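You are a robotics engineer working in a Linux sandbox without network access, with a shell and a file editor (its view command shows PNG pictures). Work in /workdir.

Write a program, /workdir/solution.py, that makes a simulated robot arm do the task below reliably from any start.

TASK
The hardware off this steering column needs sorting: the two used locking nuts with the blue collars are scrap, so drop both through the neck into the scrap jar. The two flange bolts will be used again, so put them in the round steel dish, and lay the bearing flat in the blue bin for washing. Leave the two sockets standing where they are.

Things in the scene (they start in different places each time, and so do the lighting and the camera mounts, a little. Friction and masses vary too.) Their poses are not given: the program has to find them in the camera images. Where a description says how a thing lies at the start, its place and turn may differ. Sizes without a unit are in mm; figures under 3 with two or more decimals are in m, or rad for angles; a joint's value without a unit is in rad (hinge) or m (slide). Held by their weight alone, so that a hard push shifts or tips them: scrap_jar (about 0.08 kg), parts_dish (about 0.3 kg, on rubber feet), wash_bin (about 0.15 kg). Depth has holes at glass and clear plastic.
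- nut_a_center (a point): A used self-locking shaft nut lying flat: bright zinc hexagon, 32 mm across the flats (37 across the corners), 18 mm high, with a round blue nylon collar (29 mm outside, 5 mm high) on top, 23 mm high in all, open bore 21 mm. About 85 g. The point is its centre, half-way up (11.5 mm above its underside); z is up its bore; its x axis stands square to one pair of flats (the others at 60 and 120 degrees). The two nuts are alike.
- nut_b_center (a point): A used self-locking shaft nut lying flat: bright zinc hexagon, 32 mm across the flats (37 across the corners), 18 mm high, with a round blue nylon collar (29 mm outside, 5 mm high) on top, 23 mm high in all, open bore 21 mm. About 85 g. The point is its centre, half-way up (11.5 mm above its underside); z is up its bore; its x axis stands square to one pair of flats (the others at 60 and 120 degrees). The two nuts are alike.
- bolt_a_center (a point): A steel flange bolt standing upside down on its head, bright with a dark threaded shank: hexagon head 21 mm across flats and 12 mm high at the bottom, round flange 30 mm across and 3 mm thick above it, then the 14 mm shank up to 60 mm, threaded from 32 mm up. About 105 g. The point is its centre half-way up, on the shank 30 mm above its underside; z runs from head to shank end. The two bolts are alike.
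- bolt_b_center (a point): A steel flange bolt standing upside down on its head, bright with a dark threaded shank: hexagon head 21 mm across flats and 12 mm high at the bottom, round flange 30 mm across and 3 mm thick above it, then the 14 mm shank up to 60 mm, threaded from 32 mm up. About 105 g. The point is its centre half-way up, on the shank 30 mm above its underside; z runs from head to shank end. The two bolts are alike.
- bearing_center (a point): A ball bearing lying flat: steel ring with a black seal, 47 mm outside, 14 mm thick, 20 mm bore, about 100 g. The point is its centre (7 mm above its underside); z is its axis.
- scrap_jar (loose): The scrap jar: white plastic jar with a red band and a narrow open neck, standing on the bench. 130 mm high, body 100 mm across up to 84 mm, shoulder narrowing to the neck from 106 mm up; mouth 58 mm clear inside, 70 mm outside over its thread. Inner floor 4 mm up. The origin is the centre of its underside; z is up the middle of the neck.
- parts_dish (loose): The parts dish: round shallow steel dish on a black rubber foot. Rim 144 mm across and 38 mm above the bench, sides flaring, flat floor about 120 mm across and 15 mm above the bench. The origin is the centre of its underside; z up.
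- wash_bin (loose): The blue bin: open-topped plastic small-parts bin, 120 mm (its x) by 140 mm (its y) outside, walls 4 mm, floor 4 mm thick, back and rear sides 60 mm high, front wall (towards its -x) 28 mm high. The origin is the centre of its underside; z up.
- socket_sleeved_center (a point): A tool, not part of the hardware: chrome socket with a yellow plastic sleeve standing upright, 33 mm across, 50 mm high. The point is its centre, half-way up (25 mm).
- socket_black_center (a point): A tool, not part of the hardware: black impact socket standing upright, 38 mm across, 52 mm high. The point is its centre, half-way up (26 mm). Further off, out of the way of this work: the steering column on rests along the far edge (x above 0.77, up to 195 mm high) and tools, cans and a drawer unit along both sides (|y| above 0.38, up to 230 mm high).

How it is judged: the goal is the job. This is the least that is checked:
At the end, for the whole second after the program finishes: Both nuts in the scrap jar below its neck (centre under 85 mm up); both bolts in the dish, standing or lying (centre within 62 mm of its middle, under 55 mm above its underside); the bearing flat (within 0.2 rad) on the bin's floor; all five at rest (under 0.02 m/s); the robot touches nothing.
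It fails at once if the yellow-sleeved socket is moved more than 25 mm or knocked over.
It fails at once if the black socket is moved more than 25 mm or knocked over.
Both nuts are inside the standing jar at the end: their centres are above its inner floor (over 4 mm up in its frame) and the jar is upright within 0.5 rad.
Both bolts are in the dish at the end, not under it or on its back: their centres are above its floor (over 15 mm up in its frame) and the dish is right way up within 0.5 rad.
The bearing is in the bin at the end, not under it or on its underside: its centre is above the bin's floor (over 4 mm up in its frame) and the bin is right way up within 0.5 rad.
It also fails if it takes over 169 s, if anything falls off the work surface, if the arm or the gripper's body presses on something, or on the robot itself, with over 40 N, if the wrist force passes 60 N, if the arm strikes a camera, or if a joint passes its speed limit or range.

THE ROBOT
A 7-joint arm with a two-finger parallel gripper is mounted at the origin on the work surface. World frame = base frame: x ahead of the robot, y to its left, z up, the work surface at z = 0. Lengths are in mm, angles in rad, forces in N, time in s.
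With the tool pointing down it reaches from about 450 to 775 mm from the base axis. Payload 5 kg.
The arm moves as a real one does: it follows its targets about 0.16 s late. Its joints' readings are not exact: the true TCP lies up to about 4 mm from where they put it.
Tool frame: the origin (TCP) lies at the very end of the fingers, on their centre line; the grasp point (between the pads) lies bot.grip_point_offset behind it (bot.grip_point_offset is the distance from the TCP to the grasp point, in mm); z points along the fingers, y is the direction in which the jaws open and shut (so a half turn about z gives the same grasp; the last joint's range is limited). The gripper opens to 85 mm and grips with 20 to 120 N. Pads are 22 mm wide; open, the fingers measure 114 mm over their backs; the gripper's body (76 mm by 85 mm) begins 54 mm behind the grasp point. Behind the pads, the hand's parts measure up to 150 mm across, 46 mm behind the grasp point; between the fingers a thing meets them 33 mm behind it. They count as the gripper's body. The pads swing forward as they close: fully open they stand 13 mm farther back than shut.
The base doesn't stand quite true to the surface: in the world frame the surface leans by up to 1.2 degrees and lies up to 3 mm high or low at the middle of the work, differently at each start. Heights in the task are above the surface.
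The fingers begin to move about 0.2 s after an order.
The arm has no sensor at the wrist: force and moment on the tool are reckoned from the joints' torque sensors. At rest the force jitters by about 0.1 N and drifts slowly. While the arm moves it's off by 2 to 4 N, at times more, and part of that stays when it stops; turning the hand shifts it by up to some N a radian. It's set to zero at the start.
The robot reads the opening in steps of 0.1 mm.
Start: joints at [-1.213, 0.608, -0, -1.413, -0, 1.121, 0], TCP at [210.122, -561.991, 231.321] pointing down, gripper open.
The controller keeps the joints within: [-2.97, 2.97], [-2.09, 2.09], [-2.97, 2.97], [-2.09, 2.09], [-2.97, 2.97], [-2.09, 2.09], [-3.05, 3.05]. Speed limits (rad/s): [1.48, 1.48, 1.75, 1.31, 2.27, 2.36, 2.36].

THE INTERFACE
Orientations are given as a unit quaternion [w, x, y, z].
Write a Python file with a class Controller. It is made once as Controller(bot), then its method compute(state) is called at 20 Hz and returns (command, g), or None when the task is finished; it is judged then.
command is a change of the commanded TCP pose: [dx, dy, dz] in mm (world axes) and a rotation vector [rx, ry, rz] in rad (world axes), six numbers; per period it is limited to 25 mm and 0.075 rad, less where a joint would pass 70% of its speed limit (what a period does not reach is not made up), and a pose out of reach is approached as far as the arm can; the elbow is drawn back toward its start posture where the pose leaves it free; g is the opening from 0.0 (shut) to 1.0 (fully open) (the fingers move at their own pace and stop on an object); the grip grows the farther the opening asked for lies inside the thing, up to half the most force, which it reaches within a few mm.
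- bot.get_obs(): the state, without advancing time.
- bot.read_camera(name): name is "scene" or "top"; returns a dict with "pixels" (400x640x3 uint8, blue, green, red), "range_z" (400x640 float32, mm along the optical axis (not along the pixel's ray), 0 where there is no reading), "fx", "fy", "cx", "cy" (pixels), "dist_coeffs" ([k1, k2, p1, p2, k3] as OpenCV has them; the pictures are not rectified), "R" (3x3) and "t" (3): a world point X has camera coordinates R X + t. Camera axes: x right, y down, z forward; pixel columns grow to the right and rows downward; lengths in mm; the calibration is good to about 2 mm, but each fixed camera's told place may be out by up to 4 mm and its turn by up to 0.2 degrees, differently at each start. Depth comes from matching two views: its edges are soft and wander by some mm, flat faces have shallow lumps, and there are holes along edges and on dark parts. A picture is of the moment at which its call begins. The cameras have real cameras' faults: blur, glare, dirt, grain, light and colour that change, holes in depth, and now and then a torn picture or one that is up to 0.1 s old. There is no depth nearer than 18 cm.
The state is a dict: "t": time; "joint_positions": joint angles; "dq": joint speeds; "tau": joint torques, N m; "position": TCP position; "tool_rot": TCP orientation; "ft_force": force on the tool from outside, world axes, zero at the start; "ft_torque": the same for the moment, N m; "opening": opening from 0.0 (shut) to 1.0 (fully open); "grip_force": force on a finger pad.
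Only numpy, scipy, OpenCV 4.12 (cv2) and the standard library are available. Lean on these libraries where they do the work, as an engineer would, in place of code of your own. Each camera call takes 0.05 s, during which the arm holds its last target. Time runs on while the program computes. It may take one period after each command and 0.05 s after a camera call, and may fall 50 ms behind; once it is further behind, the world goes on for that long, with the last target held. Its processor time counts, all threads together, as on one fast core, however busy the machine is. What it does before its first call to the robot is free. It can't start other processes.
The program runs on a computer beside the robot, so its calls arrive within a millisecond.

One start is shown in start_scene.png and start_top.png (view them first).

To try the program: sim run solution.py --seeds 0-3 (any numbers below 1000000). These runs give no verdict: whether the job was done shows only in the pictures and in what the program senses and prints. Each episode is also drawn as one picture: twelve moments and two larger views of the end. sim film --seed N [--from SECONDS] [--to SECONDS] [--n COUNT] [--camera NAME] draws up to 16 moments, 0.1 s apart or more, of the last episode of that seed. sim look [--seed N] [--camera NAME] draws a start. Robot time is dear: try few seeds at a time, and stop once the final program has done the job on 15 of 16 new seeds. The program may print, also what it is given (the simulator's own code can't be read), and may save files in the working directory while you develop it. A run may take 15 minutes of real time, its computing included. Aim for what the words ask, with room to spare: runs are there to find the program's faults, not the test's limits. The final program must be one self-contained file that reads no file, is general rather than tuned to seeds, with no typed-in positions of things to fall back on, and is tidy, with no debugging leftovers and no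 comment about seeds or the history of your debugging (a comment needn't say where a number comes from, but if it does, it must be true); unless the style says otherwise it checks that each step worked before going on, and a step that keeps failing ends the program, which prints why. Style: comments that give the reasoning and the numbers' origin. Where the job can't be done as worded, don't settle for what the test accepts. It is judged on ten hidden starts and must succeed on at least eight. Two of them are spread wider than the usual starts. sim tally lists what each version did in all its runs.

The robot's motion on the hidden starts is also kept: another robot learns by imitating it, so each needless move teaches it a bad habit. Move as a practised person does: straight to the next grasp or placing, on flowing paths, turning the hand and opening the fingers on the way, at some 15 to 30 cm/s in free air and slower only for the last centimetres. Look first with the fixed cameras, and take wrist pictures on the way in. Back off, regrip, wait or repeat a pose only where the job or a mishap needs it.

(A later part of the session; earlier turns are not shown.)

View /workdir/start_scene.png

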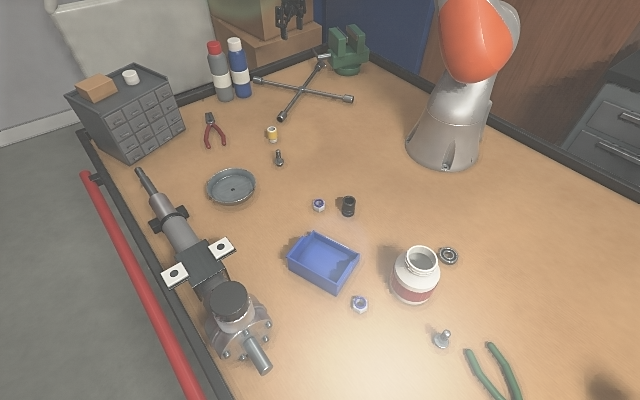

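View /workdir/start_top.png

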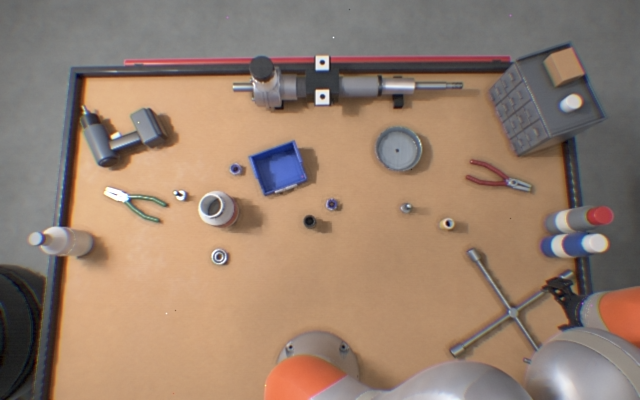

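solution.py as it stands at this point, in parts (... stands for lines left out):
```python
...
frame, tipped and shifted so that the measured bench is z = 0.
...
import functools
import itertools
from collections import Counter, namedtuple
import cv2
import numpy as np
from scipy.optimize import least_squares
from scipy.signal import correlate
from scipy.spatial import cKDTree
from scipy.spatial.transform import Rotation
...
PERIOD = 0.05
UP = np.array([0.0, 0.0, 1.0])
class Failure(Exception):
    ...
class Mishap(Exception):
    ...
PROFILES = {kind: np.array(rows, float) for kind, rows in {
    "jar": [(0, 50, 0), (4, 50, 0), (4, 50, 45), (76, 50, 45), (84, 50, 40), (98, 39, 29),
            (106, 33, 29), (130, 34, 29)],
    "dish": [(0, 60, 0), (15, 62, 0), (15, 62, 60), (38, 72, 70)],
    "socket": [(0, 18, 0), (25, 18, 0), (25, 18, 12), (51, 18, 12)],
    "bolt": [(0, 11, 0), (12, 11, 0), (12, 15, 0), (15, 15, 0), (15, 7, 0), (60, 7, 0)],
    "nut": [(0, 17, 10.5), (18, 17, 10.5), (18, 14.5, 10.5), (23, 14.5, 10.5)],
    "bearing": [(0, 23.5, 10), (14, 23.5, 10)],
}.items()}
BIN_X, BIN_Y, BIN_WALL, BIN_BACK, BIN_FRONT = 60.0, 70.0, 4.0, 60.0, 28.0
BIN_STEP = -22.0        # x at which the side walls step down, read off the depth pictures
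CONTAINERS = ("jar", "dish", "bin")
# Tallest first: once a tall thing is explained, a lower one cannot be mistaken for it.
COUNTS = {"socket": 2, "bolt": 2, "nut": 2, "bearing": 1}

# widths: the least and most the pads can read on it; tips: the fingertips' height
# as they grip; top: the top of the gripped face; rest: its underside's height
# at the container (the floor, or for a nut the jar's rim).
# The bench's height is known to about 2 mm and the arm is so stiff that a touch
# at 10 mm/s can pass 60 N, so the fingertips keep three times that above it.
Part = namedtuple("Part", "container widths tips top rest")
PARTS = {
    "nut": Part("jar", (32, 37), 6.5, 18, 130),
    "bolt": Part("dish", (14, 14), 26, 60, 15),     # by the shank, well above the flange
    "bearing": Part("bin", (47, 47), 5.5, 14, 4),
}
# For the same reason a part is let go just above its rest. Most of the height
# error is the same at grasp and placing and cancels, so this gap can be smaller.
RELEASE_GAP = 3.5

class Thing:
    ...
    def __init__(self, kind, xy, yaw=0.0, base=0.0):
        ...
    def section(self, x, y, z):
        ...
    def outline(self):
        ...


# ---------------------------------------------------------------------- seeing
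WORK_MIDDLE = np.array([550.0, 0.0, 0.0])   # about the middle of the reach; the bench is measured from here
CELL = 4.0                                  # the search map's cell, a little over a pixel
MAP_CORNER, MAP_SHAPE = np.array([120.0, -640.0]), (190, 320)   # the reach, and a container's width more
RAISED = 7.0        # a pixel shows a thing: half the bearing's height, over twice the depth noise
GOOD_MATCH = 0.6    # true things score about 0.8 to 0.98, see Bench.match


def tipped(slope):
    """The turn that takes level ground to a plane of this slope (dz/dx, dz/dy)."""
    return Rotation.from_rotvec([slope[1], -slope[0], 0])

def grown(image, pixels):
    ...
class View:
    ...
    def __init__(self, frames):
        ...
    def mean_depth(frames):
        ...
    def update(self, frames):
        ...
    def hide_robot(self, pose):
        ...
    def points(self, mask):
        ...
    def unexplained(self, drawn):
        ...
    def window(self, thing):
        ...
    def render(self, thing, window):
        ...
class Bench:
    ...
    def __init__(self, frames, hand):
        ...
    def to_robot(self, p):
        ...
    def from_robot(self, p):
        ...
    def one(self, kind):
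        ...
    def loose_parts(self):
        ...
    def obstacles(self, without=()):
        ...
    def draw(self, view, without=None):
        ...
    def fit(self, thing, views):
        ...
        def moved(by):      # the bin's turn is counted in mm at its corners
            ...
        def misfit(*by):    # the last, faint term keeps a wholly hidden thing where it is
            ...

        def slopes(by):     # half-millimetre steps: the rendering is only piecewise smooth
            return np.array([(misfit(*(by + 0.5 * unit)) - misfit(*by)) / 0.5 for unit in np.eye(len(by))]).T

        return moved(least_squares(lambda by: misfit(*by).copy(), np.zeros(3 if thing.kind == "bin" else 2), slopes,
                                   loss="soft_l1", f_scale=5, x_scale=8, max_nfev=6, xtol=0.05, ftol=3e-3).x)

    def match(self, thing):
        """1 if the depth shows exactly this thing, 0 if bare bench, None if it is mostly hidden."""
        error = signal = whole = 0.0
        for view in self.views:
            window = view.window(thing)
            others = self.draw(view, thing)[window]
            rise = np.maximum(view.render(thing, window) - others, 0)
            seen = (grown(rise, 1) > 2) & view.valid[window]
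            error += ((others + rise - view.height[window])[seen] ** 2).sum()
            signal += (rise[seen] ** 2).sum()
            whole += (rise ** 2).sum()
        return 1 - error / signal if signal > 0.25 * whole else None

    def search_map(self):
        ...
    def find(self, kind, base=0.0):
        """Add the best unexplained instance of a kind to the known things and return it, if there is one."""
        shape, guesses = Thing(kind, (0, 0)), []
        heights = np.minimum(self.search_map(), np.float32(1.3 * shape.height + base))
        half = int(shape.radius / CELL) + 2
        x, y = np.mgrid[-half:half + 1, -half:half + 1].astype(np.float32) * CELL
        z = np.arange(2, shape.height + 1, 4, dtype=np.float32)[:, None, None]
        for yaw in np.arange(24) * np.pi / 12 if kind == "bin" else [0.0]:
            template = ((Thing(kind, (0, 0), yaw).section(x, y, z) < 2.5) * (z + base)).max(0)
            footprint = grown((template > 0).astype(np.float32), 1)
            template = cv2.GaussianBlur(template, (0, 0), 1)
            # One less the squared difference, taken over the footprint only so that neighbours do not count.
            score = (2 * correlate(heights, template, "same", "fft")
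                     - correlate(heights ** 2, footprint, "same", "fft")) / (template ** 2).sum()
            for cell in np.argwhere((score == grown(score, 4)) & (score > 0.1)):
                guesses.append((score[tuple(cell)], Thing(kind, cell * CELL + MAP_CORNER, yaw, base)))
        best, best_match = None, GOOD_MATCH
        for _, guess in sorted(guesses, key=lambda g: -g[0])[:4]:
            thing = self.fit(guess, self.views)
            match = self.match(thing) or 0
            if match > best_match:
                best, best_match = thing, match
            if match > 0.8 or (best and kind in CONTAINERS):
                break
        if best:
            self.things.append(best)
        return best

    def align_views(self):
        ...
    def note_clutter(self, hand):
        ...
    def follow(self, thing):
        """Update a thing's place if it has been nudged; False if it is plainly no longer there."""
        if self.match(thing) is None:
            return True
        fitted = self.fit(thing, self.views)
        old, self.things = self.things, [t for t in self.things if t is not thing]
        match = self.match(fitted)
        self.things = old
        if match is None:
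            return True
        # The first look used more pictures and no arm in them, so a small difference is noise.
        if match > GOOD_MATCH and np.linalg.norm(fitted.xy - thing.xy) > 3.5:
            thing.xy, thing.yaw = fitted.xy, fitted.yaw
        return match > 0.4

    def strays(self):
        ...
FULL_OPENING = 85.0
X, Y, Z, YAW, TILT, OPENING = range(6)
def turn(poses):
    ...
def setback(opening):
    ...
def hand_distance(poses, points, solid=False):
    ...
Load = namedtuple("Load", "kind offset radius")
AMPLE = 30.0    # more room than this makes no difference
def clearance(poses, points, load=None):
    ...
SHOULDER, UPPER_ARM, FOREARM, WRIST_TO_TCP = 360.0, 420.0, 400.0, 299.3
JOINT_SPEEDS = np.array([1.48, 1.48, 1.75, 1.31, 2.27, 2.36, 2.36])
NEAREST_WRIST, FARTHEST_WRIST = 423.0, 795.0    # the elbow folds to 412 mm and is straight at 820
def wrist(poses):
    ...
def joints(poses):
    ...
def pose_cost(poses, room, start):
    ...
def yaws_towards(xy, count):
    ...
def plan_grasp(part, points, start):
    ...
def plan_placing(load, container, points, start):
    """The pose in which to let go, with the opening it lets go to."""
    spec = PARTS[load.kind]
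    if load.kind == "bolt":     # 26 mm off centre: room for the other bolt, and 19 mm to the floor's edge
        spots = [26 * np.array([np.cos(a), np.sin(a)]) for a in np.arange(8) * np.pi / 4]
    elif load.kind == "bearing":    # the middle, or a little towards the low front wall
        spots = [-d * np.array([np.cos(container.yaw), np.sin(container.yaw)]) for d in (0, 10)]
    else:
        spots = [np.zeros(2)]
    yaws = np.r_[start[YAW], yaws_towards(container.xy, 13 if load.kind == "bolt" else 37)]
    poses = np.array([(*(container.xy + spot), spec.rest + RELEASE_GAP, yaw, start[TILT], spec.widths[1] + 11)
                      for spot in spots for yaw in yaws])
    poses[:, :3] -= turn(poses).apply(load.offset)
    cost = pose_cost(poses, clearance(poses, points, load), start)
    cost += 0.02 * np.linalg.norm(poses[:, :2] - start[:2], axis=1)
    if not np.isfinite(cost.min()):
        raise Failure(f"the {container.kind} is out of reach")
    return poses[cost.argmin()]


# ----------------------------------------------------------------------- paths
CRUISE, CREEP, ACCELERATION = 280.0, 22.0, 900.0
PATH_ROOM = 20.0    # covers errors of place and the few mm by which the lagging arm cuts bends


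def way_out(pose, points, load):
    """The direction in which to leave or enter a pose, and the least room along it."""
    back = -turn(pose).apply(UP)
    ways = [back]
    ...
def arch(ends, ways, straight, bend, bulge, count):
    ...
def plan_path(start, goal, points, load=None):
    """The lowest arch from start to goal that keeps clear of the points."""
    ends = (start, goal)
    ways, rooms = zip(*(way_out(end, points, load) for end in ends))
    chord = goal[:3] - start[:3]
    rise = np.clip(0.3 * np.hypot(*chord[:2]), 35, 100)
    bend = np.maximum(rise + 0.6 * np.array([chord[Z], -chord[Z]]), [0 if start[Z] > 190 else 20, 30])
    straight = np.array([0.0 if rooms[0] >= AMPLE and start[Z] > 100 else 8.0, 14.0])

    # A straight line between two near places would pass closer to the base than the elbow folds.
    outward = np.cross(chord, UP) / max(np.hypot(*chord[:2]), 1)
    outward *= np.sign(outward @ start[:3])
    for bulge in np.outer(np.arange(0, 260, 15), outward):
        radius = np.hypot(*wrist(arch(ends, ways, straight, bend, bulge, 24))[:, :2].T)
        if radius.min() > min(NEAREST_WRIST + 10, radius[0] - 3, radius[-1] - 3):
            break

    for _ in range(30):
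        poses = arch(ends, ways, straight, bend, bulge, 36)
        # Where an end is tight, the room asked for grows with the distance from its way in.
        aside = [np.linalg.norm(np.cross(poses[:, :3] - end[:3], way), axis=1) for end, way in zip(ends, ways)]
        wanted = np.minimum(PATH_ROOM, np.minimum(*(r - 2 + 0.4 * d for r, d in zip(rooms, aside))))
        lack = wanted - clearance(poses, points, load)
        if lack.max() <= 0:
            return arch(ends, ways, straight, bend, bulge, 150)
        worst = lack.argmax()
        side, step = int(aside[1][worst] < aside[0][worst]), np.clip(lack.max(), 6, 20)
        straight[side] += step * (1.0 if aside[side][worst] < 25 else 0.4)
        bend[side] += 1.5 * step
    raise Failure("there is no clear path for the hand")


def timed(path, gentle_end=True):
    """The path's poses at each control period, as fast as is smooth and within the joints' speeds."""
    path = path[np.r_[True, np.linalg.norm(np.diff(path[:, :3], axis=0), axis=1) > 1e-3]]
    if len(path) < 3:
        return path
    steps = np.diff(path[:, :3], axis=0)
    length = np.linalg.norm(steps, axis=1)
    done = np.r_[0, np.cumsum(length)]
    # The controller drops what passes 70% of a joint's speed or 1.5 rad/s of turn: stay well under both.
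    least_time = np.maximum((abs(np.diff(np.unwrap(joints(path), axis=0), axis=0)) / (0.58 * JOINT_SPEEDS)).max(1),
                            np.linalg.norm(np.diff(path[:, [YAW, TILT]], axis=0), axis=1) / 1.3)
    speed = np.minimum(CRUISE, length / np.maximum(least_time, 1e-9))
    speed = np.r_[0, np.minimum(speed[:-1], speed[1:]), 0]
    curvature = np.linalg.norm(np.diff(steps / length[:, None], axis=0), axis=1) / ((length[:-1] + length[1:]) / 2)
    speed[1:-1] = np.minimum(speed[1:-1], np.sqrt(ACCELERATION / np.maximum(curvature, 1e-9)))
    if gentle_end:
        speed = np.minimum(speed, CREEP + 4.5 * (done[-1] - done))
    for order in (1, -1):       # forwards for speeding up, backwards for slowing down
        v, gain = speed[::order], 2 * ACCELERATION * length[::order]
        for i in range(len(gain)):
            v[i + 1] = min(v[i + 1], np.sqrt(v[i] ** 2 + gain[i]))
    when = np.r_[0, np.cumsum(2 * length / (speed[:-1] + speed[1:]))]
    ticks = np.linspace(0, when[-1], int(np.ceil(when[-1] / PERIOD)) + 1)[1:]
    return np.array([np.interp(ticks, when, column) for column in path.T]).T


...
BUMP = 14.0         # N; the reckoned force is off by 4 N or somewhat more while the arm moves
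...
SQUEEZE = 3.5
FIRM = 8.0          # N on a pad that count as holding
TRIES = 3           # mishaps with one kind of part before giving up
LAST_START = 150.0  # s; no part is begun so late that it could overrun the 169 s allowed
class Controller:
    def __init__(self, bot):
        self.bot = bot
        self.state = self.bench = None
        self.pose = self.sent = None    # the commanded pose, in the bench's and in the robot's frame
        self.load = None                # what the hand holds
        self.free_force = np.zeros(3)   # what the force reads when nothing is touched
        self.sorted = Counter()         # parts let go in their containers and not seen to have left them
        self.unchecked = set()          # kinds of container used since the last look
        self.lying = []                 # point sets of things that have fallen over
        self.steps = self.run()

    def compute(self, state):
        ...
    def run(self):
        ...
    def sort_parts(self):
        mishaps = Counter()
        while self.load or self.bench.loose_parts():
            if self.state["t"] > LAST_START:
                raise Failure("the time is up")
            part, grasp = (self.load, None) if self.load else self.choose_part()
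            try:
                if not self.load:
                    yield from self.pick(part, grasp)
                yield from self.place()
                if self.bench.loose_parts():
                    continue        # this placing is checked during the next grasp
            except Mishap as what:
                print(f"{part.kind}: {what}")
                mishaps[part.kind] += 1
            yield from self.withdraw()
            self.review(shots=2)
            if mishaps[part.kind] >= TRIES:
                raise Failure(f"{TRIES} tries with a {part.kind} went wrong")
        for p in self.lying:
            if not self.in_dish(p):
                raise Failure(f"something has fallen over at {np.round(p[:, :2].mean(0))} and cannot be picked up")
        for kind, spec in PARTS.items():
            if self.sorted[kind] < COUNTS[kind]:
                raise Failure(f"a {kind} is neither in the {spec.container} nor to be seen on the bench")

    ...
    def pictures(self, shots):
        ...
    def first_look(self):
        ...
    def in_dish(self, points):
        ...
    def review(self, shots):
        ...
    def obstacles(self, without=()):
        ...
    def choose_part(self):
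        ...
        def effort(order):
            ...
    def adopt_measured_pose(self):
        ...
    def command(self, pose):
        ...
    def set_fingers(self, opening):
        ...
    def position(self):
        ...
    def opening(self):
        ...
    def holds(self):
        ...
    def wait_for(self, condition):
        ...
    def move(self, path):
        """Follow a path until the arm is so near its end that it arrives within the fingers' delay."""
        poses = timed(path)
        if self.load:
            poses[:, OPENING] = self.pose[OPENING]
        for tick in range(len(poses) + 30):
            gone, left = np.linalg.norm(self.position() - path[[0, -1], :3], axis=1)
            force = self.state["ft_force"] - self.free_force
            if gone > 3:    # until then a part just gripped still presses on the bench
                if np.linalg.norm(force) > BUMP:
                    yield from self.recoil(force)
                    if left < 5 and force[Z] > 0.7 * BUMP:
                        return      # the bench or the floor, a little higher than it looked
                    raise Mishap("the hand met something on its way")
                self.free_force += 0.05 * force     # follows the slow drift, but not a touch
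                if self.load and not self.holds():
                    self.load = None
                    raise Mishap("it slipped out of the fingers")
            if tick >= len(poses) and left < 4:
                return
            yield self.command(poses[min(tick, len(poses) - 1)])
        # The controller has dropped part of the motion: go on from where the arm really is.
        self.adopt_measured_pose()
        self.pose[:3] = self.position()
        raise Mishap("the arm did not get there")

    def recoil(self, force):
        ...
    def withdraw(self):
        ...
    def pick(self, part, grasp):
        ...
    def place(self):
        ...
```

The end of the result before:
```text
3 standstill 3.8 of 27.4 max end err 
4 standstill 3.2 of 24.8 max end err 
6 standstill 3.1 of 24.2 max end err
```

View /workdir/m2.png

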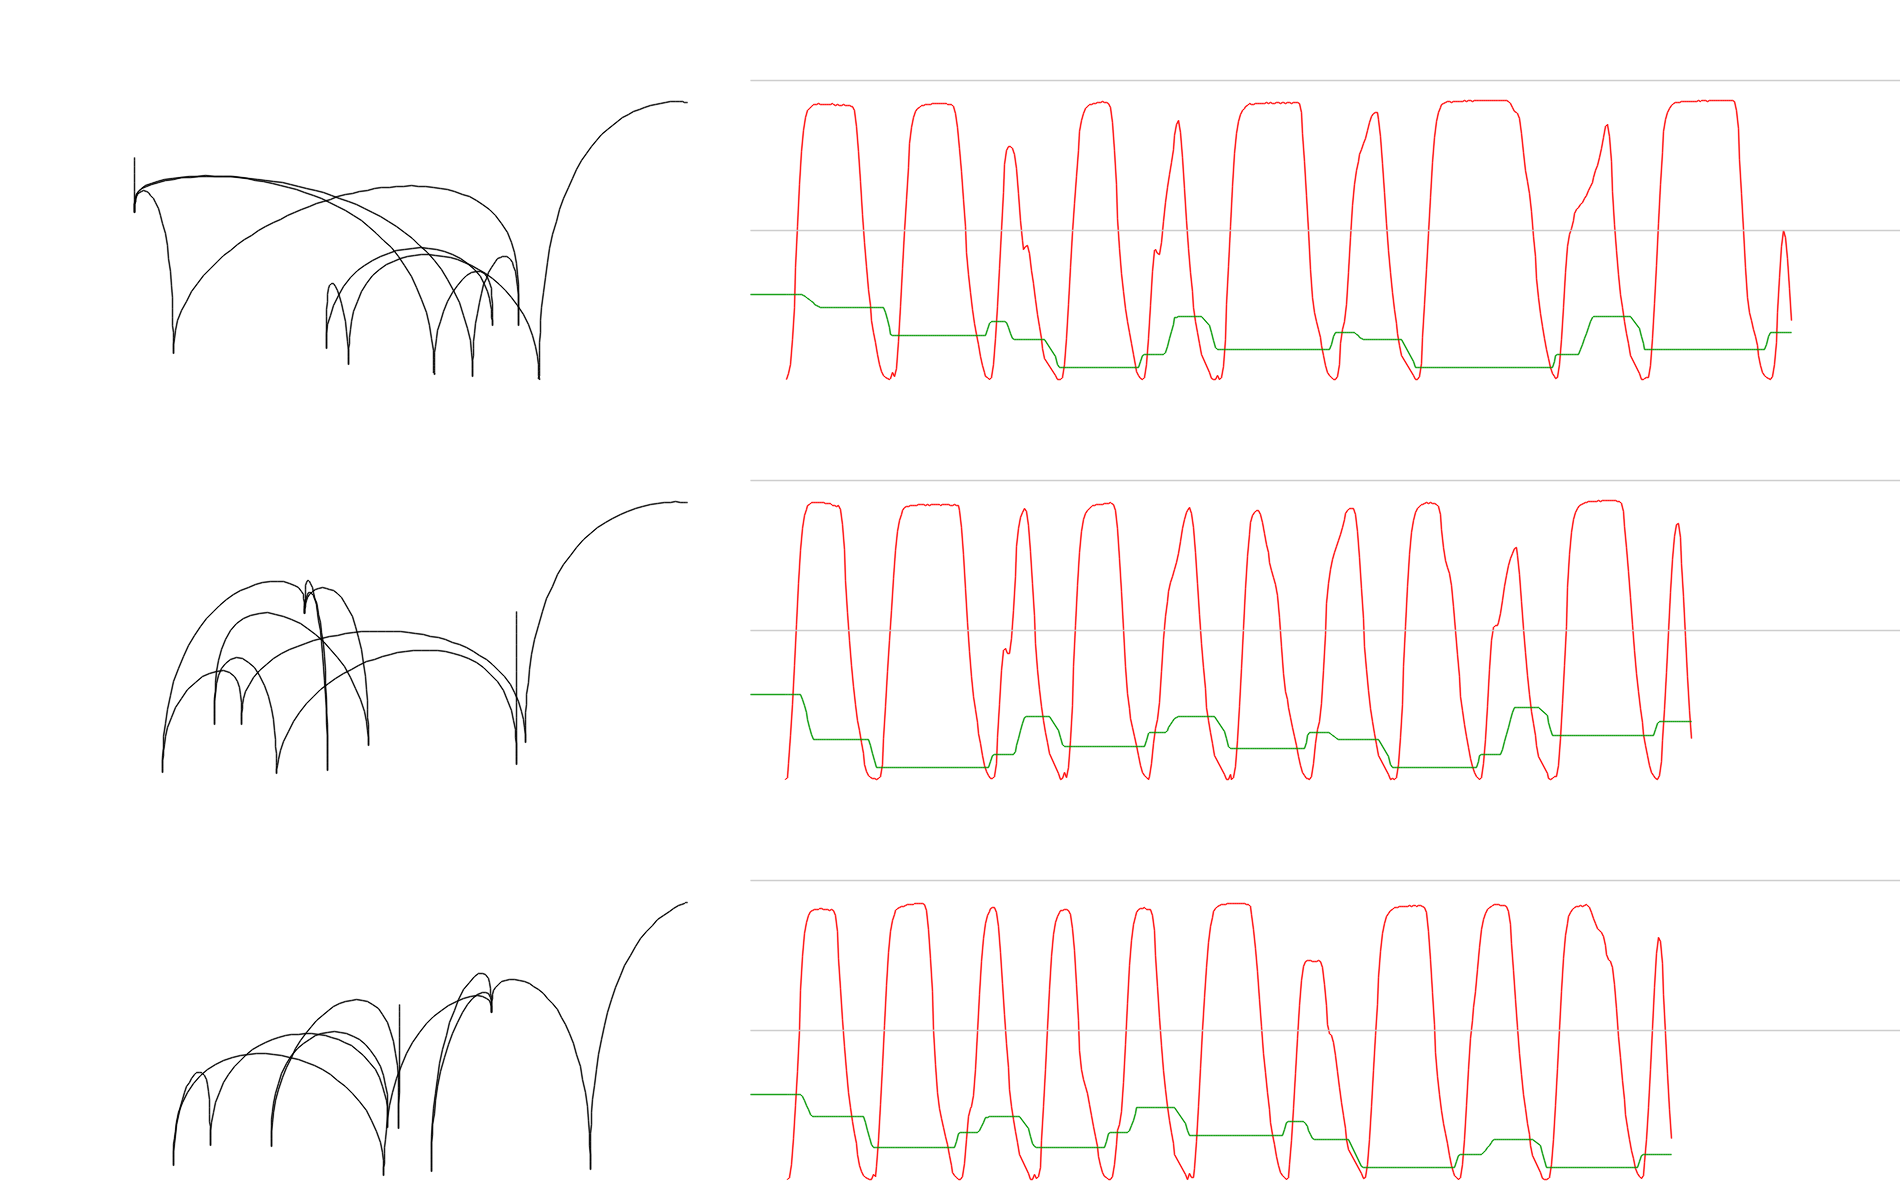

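```bash
cd /workdir; python3 - <<'E'
s=open('solution.py').read()
def rep(a,b):
    global s
    assert s.count(a)==1,a
    s=s.replace(a,b)
rep('''# as they grip; top: the top of the gripped face; rest: its underside's height
# at the container (the floor, or for a nut the jar's rim).
# The bench's height is known to about 2 mm and the arm is so stiff that a touch
# at 10 mm/s can pass 60 N, so the fingertips keep three times that above it.
Part = namedtuple("Part", "container widths tips top rest")''','''# as they grip; top: the top of the gripped face; rest: its underside's height
# at the container (the floor, or for a nut the jar's rim); freed: the opening
# that lets it go, which for the bearing must stay small between the bin's walls.
# The bench's height is known to about 2 mm and the arm is so stiff that a touch
# at 10 mm/s can pass 60 N, so the fingertips stay about three times that above it.
Part = namedtuple("Part", "container widths tips top rest freed")''')
rep("18, 130),","18, 130, 50),");rep("60, 15),     #","60, 15, 32),     #");rep("14, 4),","14, 4, 58),")
rep("start[TILT], spec.widths[1] + 11)","start[TILT], spec.freed)")
rep('''    def match(self, thing):
        """1 if the depth shows exactly this thing, 0 if bare bench, None if it is mostly hidden."""''','''    def match(self, thing, instead_of=None):
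        """1 if the depth shows exactly this thing, 0 if bare bench, None if it is mostly hidden."""''')
rep("others = self.draw(view, thing)[window]","others = self.draw(view, instead_of or thing)[window]")
rep('''        if self.match(thing) is None:
            return True
        fitted = self.fit(thing, self.views)
        old, self.things = self.things, [t for t in self.things if t is not thing]
        match = self.match(fitted)
        self.things = old
        if match is None:
            return True
''','''        match = self.match(thing)
        # The jar is big and still matches well after a shift that would matter at its mouth.
        if match is None or (match > CLOSE_MATCH and thing.kind != "jar"):
            return True
        fitted = self.fit(thing, self.views)
        match = self.match(fitted, instead_of=thing)
        if match is None:
            return True
''')
rep("GOOD_MATCH = 0.6    # true things score about 0.8 to 0.98, see Bench.match","# A thing in plain view scores 0.85 or more in Bench.match, less when a neighbour touches its outline.\nCLOSE_MATCH, GOOD_MATCH, NO_MATCH = 0.8, 0.6, 0.4")
rep("if match > 0.8 or (best","if match > CLOSE_MATCH or (best");rep("return match > 0.4","return match > NO_MATCH")
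rep('''    bend = np.maximum(rise + 0.6 * np.array([chord[Z], -chord[Z]]), [0 if start[Z] > 190 else 20, 30])
    straight = np.array([0.0 if rooms[0] >= AMPLE and start[Z] > 100 else 8.0, 14.0])
''','''    # The lower end does most of the climbing, and a hand already in free air need not rise at all.
    aloft = rooms[0] >= AMPLE and start[Z] > 100
    bend = np.maximum(rise + 0.6 * np.array([chord[Z], -chord[Z]]), [0 if aloft else 20, 30])
    straight = np.array([0.0 if aloft else 8.0, 14.0])
''')
rep('''        worst = lack.argmax()
''','''        # Raise the nearer end: its straight part if the trouble is close by, else mostly its bend.
        worst = lack.argmax()
''')
rep("CRUISE, CREEP, ACCELERATION = 280.0, 22.0, 900.0\n","CRUISE, CREEP, ACCELERATION = 280.0, 22.0, 900.0    # a practised hand's pace in free air and on arrival\n")
rep("    if gentle_end:\n","    if gentle_end:      # ease off over the last 6 cm\n")
rep("TRIES = 3 ","SETTLING = 2.0      # s after letting go; a nut dropped 13 cm bounces, and cannot be watched in the jar\nTRIES = 3 ")
rep("        self.steps = self.run()","        self.let_go_at = 0.0\n        self.steps = self.run()")
rep('''            yield from self.withdraw()
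''','''            yield from self.withdraw()
            if part.kind == "nut":
                yield from self.wait_for(lambda: self.state["t"] > self.let_go_at + SETTLING - 0.3)
''')
s=s.replace(" + SETTLING - 0.3"," + SETTLING").replace("SETTLING = 2.0 ","SETTLING = 1.7 ")
rep("        self.load = None\n        self.sorted[load.kind] += 1","        self.load, self.let_go_at = None, self.state[\"t\"]\n        self.sorted[load.kind] += 1")
open('solution.py','w').write(s)
E
sed -n 1,610p solution.py; awk 'length>120' solution.py
```

```text
"""Sort the steering column's hardware: nuts to the jar, bolts to the dish, bearing to the bin.

Every shape is known, so things are found by fitting rendered depth to the two
fixed cameras' depth, which unlike colour does not change with the light. Each
grasp and placing is the hand pose with room to spare that needs least turning,
and each move is one arch, raised only as far as the things under it require.
The cameras check the work while the fingers close, when the arm stands anyway.

Units are mm, rad, N and s. All planning is in the bench frame: the robot's
frame, tipped and shifted so that the measured bench is z = 0.
"""
import functools
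import itertools
from collections import Counter, namedtuple

import cv2
import numpy as np
from scipy.optimize import least_squares
from scipy.signal import correlate
from scipy.spatial import cKDTree
from scipy.spatial.transform import Rotation

cv2.setNumThreads(1)    # all threads' time is counted, so more of them gain nothing

PERIOD = 0.05
UP = np.array([0.0, 0.0, 1.0])


class Failure(Exception):
    """The job cannot go on."""


class Mishap(Exception):
    """One try at one part went wrong; it can be tried again."""


# ------------------------------------------------------------------ the things
# Round things as rows of (height, outer radius, bore radius), from the task's
# descriptions. A nut counts as round, between its flats and its corners, and one
# shape serves for both sockets (their bore is read off the depth pictures). The
# jar's wall is thickened inwards, or rays would slip between the rendered slices.
PROFILES = {kind: np.array(rows, float) for kind, rows in {
    "jar": [(0, 50, 0), (4, 50, 0), (4, 50, 45), (76, 50, 45), (84, 50, 40), (98, 39, 29),
            (106, 33, 29), (130, 34, 29)],
    "dish": [(0, 60, 0), (15, 62, 0), (15, 62, 60), (38, 72, 70)],
    "socket": [(0, 18, 0), (25, 18, 0), (25, 18, 12), (51, 18, 12)],
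    "bolt": [(0, 11, 0), (12, 11, 0), (12, 15, 0), (15, 15, 0), (15, 7, 0), (60, 7, 0)],
    "nut": [(0, 17, 10.5), (18, 17, 10.5), (18, 14.5, 10.5), (23, 14.5, 10.5)],
    "bearing": [(0, 23.5, 10), (14, 23.5, 10)],
}.items()}
BIN_X, BIN_Y, BIN_WALL, BIN_BACK, BIN_FRONT = 60.0, 70.0, 4.0, 60.0, 28.0
BIN_STEP = -22.0        # x at which the side walls step down, read off the depth pictures
CONTAINERS = ("jar", "dish", "bin")
# Tallest first: once a tall thing is explained, a lower one cannot be mistaken for it.
COUNTS = {"socket": 2, "bolt": 2, "nut": 2, "bearing": 1}

# widths: the least and most the pads can read on it; tips: the fingertips' height
# as they grip; top: the top of the gripped face; rest: its underside's height
# at the container (the floor, or for a nut the jar's rim); freed: the opening
# that lets it go, which for the bearing must stay small between the bin's walls.
# The bench's height is known to about 2 mm and the arm is so stiff that a touch
# at 10 mm/s can pass 60 N, so the fingertips stay about three times that above it.
Part = namedtuple("Part", "container widths tips top rest freed")
PARTS = {
    "nut": Part("jar", (32, 37), 6.5, 18, 130, 50),
    "bolt": Part("dish", (14, 14), 26, 60, 15, 32),     # by the shank, well above the flange
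    "bearing": Part("bin", (47, 47), 5.5, 14, 4, 58),
}
# For the same reason a part is let go just above its rest. Most of the height
# error is the same at grasp and placing and cancels, so this gap can be smaller.
RELEASE_GAP = 3.5


class Thing:
    """An upright thing of known shape; `base` is its underside's height above the bench."""

    def __init__(self, kind, xy, yaw=0.0, base=0.0):
        self.kind, self.xy, self.yaw, self.base = kind, np.array(xy, float), yaw, base
        if kind == "bin":
            self.height, self.radius = BIN_BACK, np.hypot(BIN_X, BIN_Y)
        else:
            self.height, self.radius = PROFILES[kind][-1, 0], PROFILES[kind][:, 1].max()

    def section(self, x, y, z):
        """Signed horizontal distance from (x, y) to the slice at z above the underside."""
        x, y = x - float(self.xy[0]), y - float(self.xy[1])
        if self.kind == "bin":
            c, s = float(np.cos(self.yaw)), float(np.sin(self.yaw))
            x, y = c * x + s * y, c * y - s * x
            outline = np.maximum(abs(x) - BIN_X, abs(y) - BIN_Y)
            walls = np.where(z > BIN_WALL, np.maximum(outline, -outline - BIN_WALL), outline)
            return np.where(z > BIN_FRONT, np.maximum(walls, BIN_STEP - x), walls)
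        rows = PROFILES[self.kind]
        outer, bore = (np.interp(z, rows[:, 0], rows[:, i]).astype(np.float32) for i in (1, 2))
        r = np.sqrt(x * x + y * y)
        return np.maximum(r - outer, np.where(bore > 0, bore - r, -outer))

    def outline(self):
        """Points some 6 mm apart on the rims and edges that the hand could meet."""
        if self.kind == "bin":
            side = np.linspace(-1, 1, 21)
            xy = np.vstack([np.c_[side * x, np.full(21, s * y)][:, ::order]
                            for x, y, order in ((BIN_X - 2, BIN_Y - 2, 1), (BIN_Y - 2, BIN_X - 2, -1))
                            for s in (-1, 1)])
            points = np.c_[xy, np.where(xy[:, 0] > BIN_STEP - 8, BIN_BACK, BIN_FRONT)]
            points = Rotation.from_rotvec(self.yaw * UP).apply(points)
        else:
            rings = {(z, r) for z, r, _ in PROFILES[self.kind][1:]}
            if self.kind == "jar":
                rings = {(30, 50), (60, 50), (84, 50), (95, 42), (110, 35), (130, 35)}
            points = np.array([(r * np.cos(a), r * np.sin(a), z) for z, r in rings
                               for a in np.linspace(0, 2 * np.pi, int(r) + 2, endpoint=False)])
        return points + [*self.xy, self.base]


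# ---------------------------------------------------------------------- seeing
WORK_MIDDLE = np.array([550.0, 0.0, 0.0])   # about the middle of the reach; the bench is measured from here
CELL = 4.0                                  # the search map's cell, a little over a pixel
MAP_CORNER, MAP_SHAPE = np.array([120.0, -640.0]), (190, 320)   # the reach, and a container's width more
RAISED = 7.0        # a pixel shows a thing: half the bearing's height, over twice the depth noise
# A thing in plain view scores 0.85 or more in Bench.match, less when a neighbour touches its outline.
CLOSE_MATCH, GOOD_MATCH, NO_MATCH = 0.8, 0.6, 0.4


def tipped(slope):
    """The turn that takes level ground to a plane of this slope (dz/dx, dz/dy)."""
    return Rotation.from_rotvec([slope[1], -slope[0], 0])


def grown(image, pixels):
    return cv2.dilate(image, np.ones((2 * pixels + 1,) * 2, np.uint8))


class View:
    """One fixed camera, placed so that the bench it sees is z = 0."""

    def __init__(self, frames):
        cam = frames[0]
        self.K = np.array([[cam["fx"], 0, cam["cx"]], [0, cam["fy"], cam["cy"]], [0, 0, 1]])
        self.distortion = np.array(cam["dist_coeffs"], float)
        rows, cols = cam["range_z"].shape
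        pixels = np.mgrid[:cols, :rows].T.astype(np.float32).reshape(-1, 1, 2)
        flat = cv2.undistortPoints(pixels, self.K, self.distortion).reshape(rows, cols, 2)
        rays = np.dstack([flat, np.ones((rows, cols), np.float32)])

        p = (rays * self.mean_depth(frames)[..., None])[::3, ::3].reshape(-1, 3)
        p = (p - cam["t"]) @ cam["R"] - WORK_MIDDLE
        p = p[(abs(p[:, 0] + 40) < 250) & (abs(p[:, 1]) < 380)]     # short of the column and the tools
        terms, self.plane = np.c_[p[:, :2], np.ones(len(p))], np.zeros(3)
        for band in (25, 8, 5, 4):      # narrowing, to shed the things on the bench
            near = abs(p[:, 2] - terms @ self.plane) < band
            self.plane = np.linalg.lstsq(terms[near], p[near, 2], rcond=None)[0]

        tip = tipped(self.plane).as_matrix()
        self.R = cam["R"] @ tip
        self.eye = (-cam["R"].T @ cam["t"] - WORK_MIDDLE - self.plane[2] * UP) @ tip + WORK_MIDDLE
        self.rays = rays @ self.R.astype(np.float32)
        self.clutter = np.zeros((rows, cols), bool)
        self.update(frames)

    @staticmethod
    def mean_depth(frames):
        stack = np.array([frame["range_z"] for frame in frames])
        return stack.sum(0) / np.maximum((stack > 0).sum(0), 1).astype(np.float32)

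    def update(self, frames):
        self.depth = self.mean_depth(frames)
        self.valid = self.depth > 0
        self.height = (float(self.eye[2]) + self.rays[..., 2] * self.depth) * self.valid

    def hide_robot(self, pose):
        """Ignore the arm (all that is well above the jar), the hand, and their soft edges."""
        robot = self.height > 150
        low = (self.height > RAISED) & ~robot & ~self.clutter
        p = self.points(low)
        near = np.linalg.norm(p[:, :2] - pose[:2], axis=1) < 160
        near[near] = hand_distance(pose[None], p[near], solid=True)[0] < 10
        robot[low] = near
        self.valid &= grown(robot.astype(np.uint8), 3) == 0

    def points(self, mask):
        return self.eye + self.rays[mask] * self.depth[mask][:, None]

    def unexplained(self, drawn):
        """Pixels higher than the known things account for, allowing for wandering edges."""
        return self.valid & ~self.clutter & (self.height > grown(drawn, 1) + RAISED)

    def window(self, thing):
        """The part of the picture that holds the thing, with room for a fit to move it."""
        r = thing.radius + 12
        p = np.array([(r * np.cos(a), r * np.sin(a), z) for a in np.arange(12) * np.pi / 6
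                      for z in (0, thing.height)]) + [*thing.xy, thing.base] - self.eye
        uv = cv2.projectPoints(p @ self.R.T, np.zeros(3), np.zeros(3), self.K, self.distortion)[0][:, 0]
        size = np.array(self.height.shape[::-1])
        low = np.clip(uv.min(0), 0, size - 2).astype(int)
        high = np.clip(uv.max(0) + 2, low + 2, size).astype(int)
        return np.s_[low[1]:high[1], low[0]:high[0]]

    def render(self, thing, window):
        """The heights the camera would report for the thing: each ray stops at the first slice it meets."""
        count = int(np.ceil(thing.height / 3.3))
        step = float(thing.height / count)
        z = ((np.arange(count, 0, -1, dtype=np.float32) - 0.5) * step)[:, None, None]
        rays = self.rays[window]
        along = (z + float(thing.base - self.eye[2])) / rays[..., 2]
        outside = thing.section(float(self.eye[0]) + along * rays[..., 0],
                                float(self.eye[1]) + along * rays[..., 1], z)
        pixel = float(along[0].mean() / self.K[0, 0])
        # Edges 0.5 mm fat and a blur of 0.8 px match the real depth pictures best.
        cover = np.maximum.accumulate(np.clip(0.5 + (0.5 - outside) / pixel, 0, 1), axis=0)
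        return cv2.GaussianBlur(cover.sum(0) * step + cover[-1] * float(thing.base), (0, 0), 0.8)


class Bench:
    """What stands where, as the two cameras see it."""

    def __init__(self, frames, hand):
        self.views = [View(f) for f in frames]
        self.things, self.renders = [], {}
        # The cameras' errors are independent, so their mean is best. The bench lies within
        # 3 mm of zero while a camera is often further out, so the height is only partly believed.
        plane = np.mean([view.plane for view in self.views], axis=0)
        self.tip, self.origin = tipped(plane), WORK_MIDDLE + 0.6 * plane[2] * UP
        for kind in CONTAINERS:
            if not self.find(kind):
                raise Failure(f"the {kind} is not to be seen")
            if kind == "dish":      # the bin's thin walls match only once the cameras agree
                self.align_views()
        for kind, count in COUNTS.items():
            for _ in range(count):
                self.find(kind)
        self.clutter = self.note_clutter(hand)

    def to_robot(self, p):
        return self.tip.apply(p - WORK_MIDDLE) + self.origin

    def from_robot(self, p):
        return self.tip.inv().apply(p - self.origin) + WORK_MIDDLE

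    def one(self, kind):
        return next(thing for thing in self.things if thing.kind == kind)

    def loose_parts(self):
        return [thing for thing in self.things if thing.kind in PARTS and thing.base == 0]

    def obstacles(self, without=()):
        return np.vstack([self.clutter] + [t.outline() for t in self.things if t not in without])

    def draw(self, view, without=None):
        """The height picture that the known things would give."""
        image = np.zeros_like(view.height)
        for thing in self.things:
            if thing is not without:
                key = (view, thing, *thing.xy, *view.eye)
                if key not in self.renders:
                    window = view.window(thing)
                    self.renders[key] = window, view.render(thing, window)
                window, heights = self.renders[key]
                image[window] = np.maximum(image[window], heights)
        return image

    def fit(self, thing, views):
        """A copy of the thing, moved to where its rendering best matches the depth."""
        scenes = [(view, view.window(thing), self.draw(view, thing)) for view in views]

        def moved(by):      # the bin's turn is counted in mm at its corners
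            yaw = thing.yaw + (by[2] / thing.radius if len(by) > 2 else 0)
            return Thing(thing.kind, thing.xy + by[:2], yaw, thing.base)

        @functools.cache
        def misfit(*by):    # the last, faint term keeps a wholly hidden thing where it is
            return np.concatenate([
                (np.maximum(view.render(moved(by), window), others[window]) - view.height[window])[view.valid[window]]
                for view, window, others in scenes] + [1e-3 * np.array(by)])

        def slopes(by):     # half-millimetre steps: the rendering is only piecewise smooth
            return np.array([(misfit(*(by + 0.5 * unit)) - misfit(*by)) / 0.5 for unit in np.eye(len(by))]).T

        return moved(least_squares(lambda by: misfit(*by).copy(), np.zeros(3 if thing.kind == "bin" else 2), slopes,
                                   loss="soft_l1", f_scale=5, x_scale=8, max_nfev=6, xtol=0.05, ftol=3e-3).x)

    def match(self, thing, instead_of=None):
        """1 if the depth shows exactly this thing, 0 if bare bench, None if it is mostly hidden."""
        error = signal = whole = 0.0
        for view in self.views:
            window = view.window(thing)
            others = self.draw(view, instead_of or thing)[window]
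            rise = np.maximum(view.render(thing, window) - others, 0)
            seen = (grown(rise, 1) > 2) & view.valid[window]
            error += ((others + rise - view.height[window])[seen] ** 2).sum()
            signal += (rise[seen] ** 2).sum()
            whole += (rise ** 2).sum()
        return 1 - error / signal if signal > 0.25 * whole else None

    def search_map(self):
        """The unexplained points as a height map seen from straight above."""
        heights = np.zeros(MAP_SHAPE, np.float32)
        for view in self.views:
            p = view.points(view.unexplained(self.draw(view)))
< truncated lines 300-324 >
...      match = self.match(thing) or 0
            if match > best_match:
                best, best_match = thing, match
            if match > CLOSE_MATCH or (best and kind in CONTAINERS):
                break
        if best:
            self.things.append(best)
        return best

    def align_views(self):
        """Shift each camera by half of what the two disagree on the known things' places."""
        places = np.array([[self.fit(thing, [view]).xy for thing in self.things] for view in self.views])
        half = np.mean(places[1] - places[0], axis=0) / 2
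        self.views[0].eye[:2] += half
        self.views[1].eye[:2] -= half
        for thing, xy in zip(self.things, places.mean(0)):
            thing.xy = xy

    def note_clutter(self, hand):
        """Points on everything else that stands on the bench, the highest in each 8 mm square."""
        found = []
        for view in self.views:
            rest = view.unexplained(grown(self.draw(view), 2)).astype(np.uint8)
            rest = cv2.morphologyEx(rest, cv2.MORPH_OPEN, np.ones((2, 2), np.uint8))
            view.clutter = grown(rest * (view.height < 235), 2) > 0     # higher than that is the robot
            # Across a tall edge the depth gives points in mid-air.
            steep = grown(view.height, 1) + grown(-view.height, 1) > 40
            found.append(view.points((rest > 0) & view.valid & ~steep & (view.height < 235)))
        p = np.vstack(found)
        reach = np.linalg.norm(p[:, :2], axis=1)
        on_hand = (np.linalg.norm(p[:, :2] - hand[:2], axis=1) < 110) & (p[:, 2] > hand[2] - 60)
        p = p[(reach > 250) & (reach < 950) & (p[:, 0] > 0) & ~on_hand]
        # Real clutter gives a dense cloud; lone points and those hugging a known thing are edge noise.
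        p = p[cKDTree(p).query(p, k=10)[0][:, -1] < 12]
        known = cKDTree(np.vstack([thing.outline()[:, :2] for thing in self.things]))
        p = p[known.query(p[:, :2])[0] > 12]
        p = p[np.argsort(-p[:, 2])]
        return p[np.unique(np.round(p[:, :2] / 8) @ [1000, 1], return_index=True)[1]]

    def follow(self, thing):
        """Update a thing's place if it has been nudged; False if it is plainly no longer there."""
        match = self.match(thing)
        # The jar is big and still matches well after a shift that would matter at its mouth.
        if match is None or (match > CLOSE_MATCH and thing.kind != "jar"):
            return True
        fitted = self.fit(thing, self.views)
        match = self.match(fitted, instead_of=thing)
        if match is None:
            return True
        # The first look used more pictures and no arm in them, so a small difference is noise.
        if match > GOOD_MATCH and np.linalg.norm(fitted.xy - thing.xy) > 3.5:
            thing.xy, thing.yaw = fitted.xy, fitted.yaw
        return match > NO_MATCH

    def strays(self):
        """Point sets of the things about the size of a part that nothing known explains."""
        found = []
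        for view in self.views:
            rest = view.unexplained(grown(self.draw(view), 1)) & (view.height < 70)
            count, labels, stats, _ = cv2.connectedComponentsWithStats(rest.astype(np.uint8))
            for label in 1 + np.flatnonzero(stats[1:count, cv2.CC_STAT_AREA] > 30):
                p = view.points(labels == label)
                x, y = np.median(p[:, :2], axis=0)
                if 250 < np.hypot(x, y) and 150 < x < 770 and abs(y) < 520:
                    found.append(p)
        return found


# -------------------------------------------------------------------- the hand
# A pose is (x, y, z, yaw, tilt, opening). The hand points down, tilted only about
# the jaws' axis, so that the pads stay flat on a part's upright sides.
FULL_OPENING = 85.0
X, Y, Z, YAW, TILT, OPENING = range(6)


def turn(poses):
    poses = np.asarray(poses)
    return Rotation.from_euler("ZY", poses[..., [YAW, TILT]]) * Rotation.from_rotvec([np.pi, 0, 0])


def setback(opening):
    """How far the fingertips stand behind the TCP: measured 2.4 mm at 47 mm open, 13 mm fully open."""
    return 13 * (opening / FULL_OPENING) ** 2.8


def hand_distance(poses, points, solid=False):
    """Distance from the hand in each pose to each point; `solid` fills the gap between the fingers.

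    The hand is a set of boxes, sized from the task's text and from depth pictures of it.
    They run backwards without end, so a clear pose also has a clear approach.
    """
    local = ((points[None] - poses[:, None, :3]) @ turn(poses).as_matrix()).astype(np.float32)
    across, along, behind = abs(local[..., 0]), abs(local[..., 1]), -local[..., 2]
    jaw = poses[:, OPENING, None].astype(np.float32) / 2
    tips, inner = setback(2 * jaw), -50 if solid else jaw
    nearest = np.inf
    for half_x, y_from, y_to, start in (
            (11, inner, jaw + 14.5, tips),      # pads
            (14, inner, jaw + 23, tips + 37),   # finger links
            (19.5, -50, jaw + 32.5, tips + 49),     # knuckles
            (14, -50, 67, 80),                  # outer links
            (38, -50, 42.5, 73),                # body
            (62, -50, 62, 180)):                # wrist
        gaps = (across - half_x, np.maximum(y_from - along, along - y_to), start - behind)
        inside = np.minimum(np.maximum(np.maximum(gaps[0], gaps[1]), gaps[2]), 0)
        nearest = np.minimum(nearest, inside + np.sqrt(sum(np.maximum(g, 0) ** 2 for g in gaps)))
    return nearest


# What the hand carries: its underside's centre in the tool frame, and its radius.
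Load = namedtuple("Load", "kind offset radius")
AMPLE = 30.0    # more room than this makes no difference


def clearance(poses, points, load=None):
    """The least room around the hand, and what it carries, in each pose."""
    room = np.full(len(poses), AMPLE)
    for first in range(0, len(poses), 12):      # in batches, each with only the points near it
        batch = poses[first:first + 12]
        reach = 110 + 200 * abs(np.sin(batch[:, TILT])).max()
        near = points[((points[:, :2] > batch[:, :2].min(0) - reach) & (points[:, :2] < batch[:, :2].max(0) + reach))
                      .all(1) & (points[:, Z] > batch[:, Z].min() - 2 * AMPLE)]
        distance = hand_distance(batch, near)
        if load:
            gap = near[None] - (batch[:, :3] + turn(batch).apply(load.offset))[:, None]
            side, below = np.hypot(gap[..., X], gap[..., Y]) - load.radius, -gap[..., Z]
            distance = np.minimum(distance, np.hypot(np.maximum(side, 0), np.maximum(below, 0))
                                  + np.minimum(np.maximum(side, below), 0))
        room[first:first + 12] = distance.min(1, initial=AMPLE)
    return room


# --------------------------------------------------------------------- the arm
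# Link lengths of this 7-joint arm (an LBR iiwa 14); they reproduce the given start pose.
SHOULDER, UPPER_ARM, FOREARM, WRIST_TO_TCP = 360.0, 420.0, 400.0, 299.3
JOINT_SPEEDS = np.array([1.48, 1.48, 1.75, 1.31, 2.27, 2.36, 2.36])
NEAREST_WRIST, FARTHEST_WRIST = 423.0, 795.0    # the elbow folds to 412 mm and is straight at 820


def wrist(poses):
    return poses[:, :3] - WRIST_TO_TCP * turn(poses).apply(UP) - SHOULDER * UP


def joints(poses):
    """Joint angles with the elbow straight up, close to what the controller picks."""
    w = wrist(poses)
    span = np.minimum(np.linalg.norm(w, axis=1), UPPER_ARM + FOREARM - 1)
    base = np.arctan2(w[:, Y], w[:, X])
    elbow = np.arccos((span ** 2 - UPPER_ARM ** 2 - FOREARM ** 2) / (2 * UPPER_ARM * FOREARM))
    shoulder = (np.arctan2(np.hypot(w[:, X], w[:, Y]), w[:, Z])
                - np.arctan2(FOREARM * np.sin(elbow), UPPER_ARM + FOREARM * np.cos(elbow)))
    forearm = Rotation.from_euler("ZY", np.c_[base, shoulder + elbow])
    hand = (forearm.inv() * turn(poses) * Rotation.from_rotvec(np.pi * UP)).as_euler("ZYZ")
    return np.c_[base, shoulder, np.zeros(len(w)), -elbow, hand]


def pose_cost(poses, room, start):
    """How poor each pose is, in mm of missing room; a radian of turning counts as 3 mm."""
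    w = wrist(poses)
    twist = abs(poses[:, YAW] - np.arctan2(w[:, Y], w[:, X]))       # about the last joint's angle
    in_reach = ((np.hypot(w[:, X], w[:, Y]) > NEAREST_WRIST) & (np.linalg.norm(w, axis=1) < FARTHEST_WRIST)
                & (twist < 2.5))
    # Places are good to about 3 mm, so room below twice that is much dearer.
    return (np.maximum(15 - room, 0) + 3 * np.maximum(6 - room, 0) + 3 * abs(poses[:, YAW] - start[YAW])
            + twist + np.where(in_reach, 0, np.inf))


def yaws_towards(xy, count):
    """Hand turns to try at a place, within the last joint's range."""
    return np.arctan2(xy[1], xy[0]) + np.linspace(-2.4, 2.4, count)


def plan_grasp(part, points, start):
    """The best grasp of a part as (cost, room, pose); the hand tilts or opens less only if it must."""
    spec, best = PARTS[part.kind], (np.inf, 0, None)
    for spare, tilts in ((26, [0.0]), (16, [0.0]), (20, [-0.1, 0.1]), (18, [-0.22, 0.22]), (16, [-0.36, 0.36])):
        extra = 0.4 * (26 - spare) + 25 * abs(tilts[0])
        if best[0] < extra + 8:
            break
        poses = np.array([(*part.xy, spec.tips - setback(spec.widths[0]), yaw, tilt, spec.widths[1] + spare)
                          for tilt in tilts for yaw in yaws_towards(part.xy, 37)])
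        # A tilted pad keeps its lower corner at the same height, and its middle on the part's axis.
        poses[:, Z] += 11 * abs(np.sin(poses[:, TILT]))
        axis = turn(poses).apply(UP)
        poses[:, :2] += axis[:, :2] * (spec.top - poses[:, Z:Z + 1]) / 2
        room = clearance(poses, points)
        cost = pose_cost(poses, room, start) + extra
        i = cost.argmin()
        if cost[i] < best[0]:
            best = cost[i], room[i], poses[i]
    return best


def plan_placing(load, container, points, start):
    """The pose in which to let go, with the opening it lets go to."""
    spec = PARTS[load.kind]
    if load.kind == "bolt":     # 26 mm off centre: room for the other bolt, and 19 mm to the floor's edge
        spots = [26 * np.array([np.cos(a), np.sin(a)]) for a in np.arange(8) * np.pi / 4]
    elif load.kind == "bearing":    # the middle, or a little towards the low front wall
        spots = [-d * np.array([np.cos(container.yaw), np.sin(container.yaw)]) for d in (0, 10)]
    else:
        spots = [np.zeros(2)]
    yaws = np.r_[start[YAW], yaws_towards(container.xy, 13 if load.kind == "bolt" else 37)]
    poses = np.array([(*(container.xy + spot), spec.rest + RELEASE_GAP, yaw, start[TILT], spec.freed)
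                      for spot in spots for yaw in yaws])
    poses[:, :3] -= turn(poses).apply(load.offset)
    cost = pose_cost(poses, clearance(poses, points, load), start)
    cost += 0.02 * np.linalg.norm(poses[:, :2] - start[:2], axis=1)
    if not np.isfinite(cost.min()):
        raise Failure(f"the {container.kind} is out of reach")
    return poses[cost.argmin()]


# ----------------------------------------------------------------------- paths
CRUISE, CREEP, ACCELERATION = 280.0, 22.0, 900.0    # a practised hand's pace in free air and on arrival
PATH_ROOM = 20.0    # covers errors of place and the few mm by which the lagging arm cuts bends


def way_out(pose, points, load):
    """The direction in which to leave or enter a pose, and the least room along it."""
    back = -turn(pose).apply(UP)
    ways = [back]
    if load:    # a part under an overhang such as the dish's rim must come out aslant
        ways += [back + 0.3 * np.array([np.cos(a), np.sin(a), 0]) for a in np.arange(8) * np.pi / 4]
    best = None
    for way in ways:
        way = way / np.linalg.norm(way)
        poses = pose + np.outer([0, 10, 20, 30, 45, 70], [*way, 0, 0, 0])
        room = clearance(poses, points, load)
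        if best is None or room[1:].min() > best[0] + 1:
            best = room[1:].min(), way, room.min()
        if best[0] > 8:
            break
    return best[1:]


def arch(ends, ways, straight, bend, bulge, count):
    """Poses along: straight out, a cubic Bezier across, straight in. The hand turns on the way across."""
    a, b = (end[:3] + way * length for end, way, length in zip(ends, ways, straight))
    u = np.linspace(0, 1, count)[:, None]
    across = u * u * (3 - 2 * u)
    poses = ends[0] + across * (ends[1] - ends[0])
    poses[:, :3] = a + across * (b - a) + 3 * u * (1 - u) * ((1 - u) * bend[0] * ways[0] + u * bend[1] * ways[1])
    poses[:, :3] += 4 * across * (1 - across) * bulge
    poses[:, OPENING] = np.interp(across[:, 0], [0.1, 0.4], [ends[0][OPENING], ends[1][OPENING]])
    legs = [np.linspace(end, inner, count // 6, endpoint=False) for end, inner in zip(ends, poses[[0, -1]])]
    return np.vstack([legs[0], poses, legs[1][::-1]])


def plan_path(start, goal, points, load=None):
    """The lowest arch from start to goal that keeps clear of the points."""
    ends = (start, goal)
    ways, rooms = zip(*(way_out(end, points, load) for end in ends))
    chord = goal[:3] - start[:3]
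    rise = np.clip(0.3 * np.hypot(*chord[:2]), 35, 100)
    # The lower end does most of the climbing, and a hand already in free air need not rise at all.
    aloft = rooms[0] >= AMPLE and start[Z] > 100
    bend = np.maximum(rise + 0.6 * np.array([chord[Z], -chord[Z]]), [0 if aloft else 20, 30])
    straight = np.array([0.0 if aloft else 8.0, 14.0])

    # A straight line between two near places would pass closer to the base than the elbow folds.
    outward = np.cross(chord, UP) / max(np.hypot(*chord[:2]), 1)
    outward *= np.sign(outward @ start[:3])
    for bulge in np.outer(np.arange(0, 260, 15), outward):
        radius = np.hypot(*wrist(arch(ends, ways, straight, bend, bulge, 24))[:, :2].T)
        if radius.min() > min(NEAREST_WRIST + 10, radius[0] - 3, radius[-1] - 3):
            break

    for _ in range(30):
        poses = arch(ends, ways, straight, bend, bulge, 36)
        # Where an end is tight, the room asked for grows with the distance from its way in.
        aside = [np.linalg.norm(np.cross(poses[:, :3] - end[:3], way), axis=1) for end, way in zip(ends, ways)]
        wanted = np.minimum(PATH_ROOM, np.minimum(*(r - 2 + 0.4 * d for r, d in zip(rooms, aside))))
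        lack = wanted - clearance(poses, points, load)
        if lack.max() <= 0:
            return arch(ends, ways, straight, bend, bulge, 150)
        # Raise the nearer end: its straight part if the trouble is close by, else mostly its bend.
        worst = lack.argmax()
        side, step = int(aside[1][worst] < aside[0][worst]), np.clip(lack.max(), 6, 20)
        straight[side] += step * (1.0 if aside[side][worst] < 25 else 0.4)
        bend[side] += 1.5 * step
    raise Failure("there is no clear path for the hand")


def timed(path, gentle_end=True):
    """The path's poses at each control period, as fast as is smooth and within the joints' speeds."""
    path = path[np.r_[True, np.linalg.norm(np.diff(path[:, :3], axis=0), axis=1) > 1e-3]]
```

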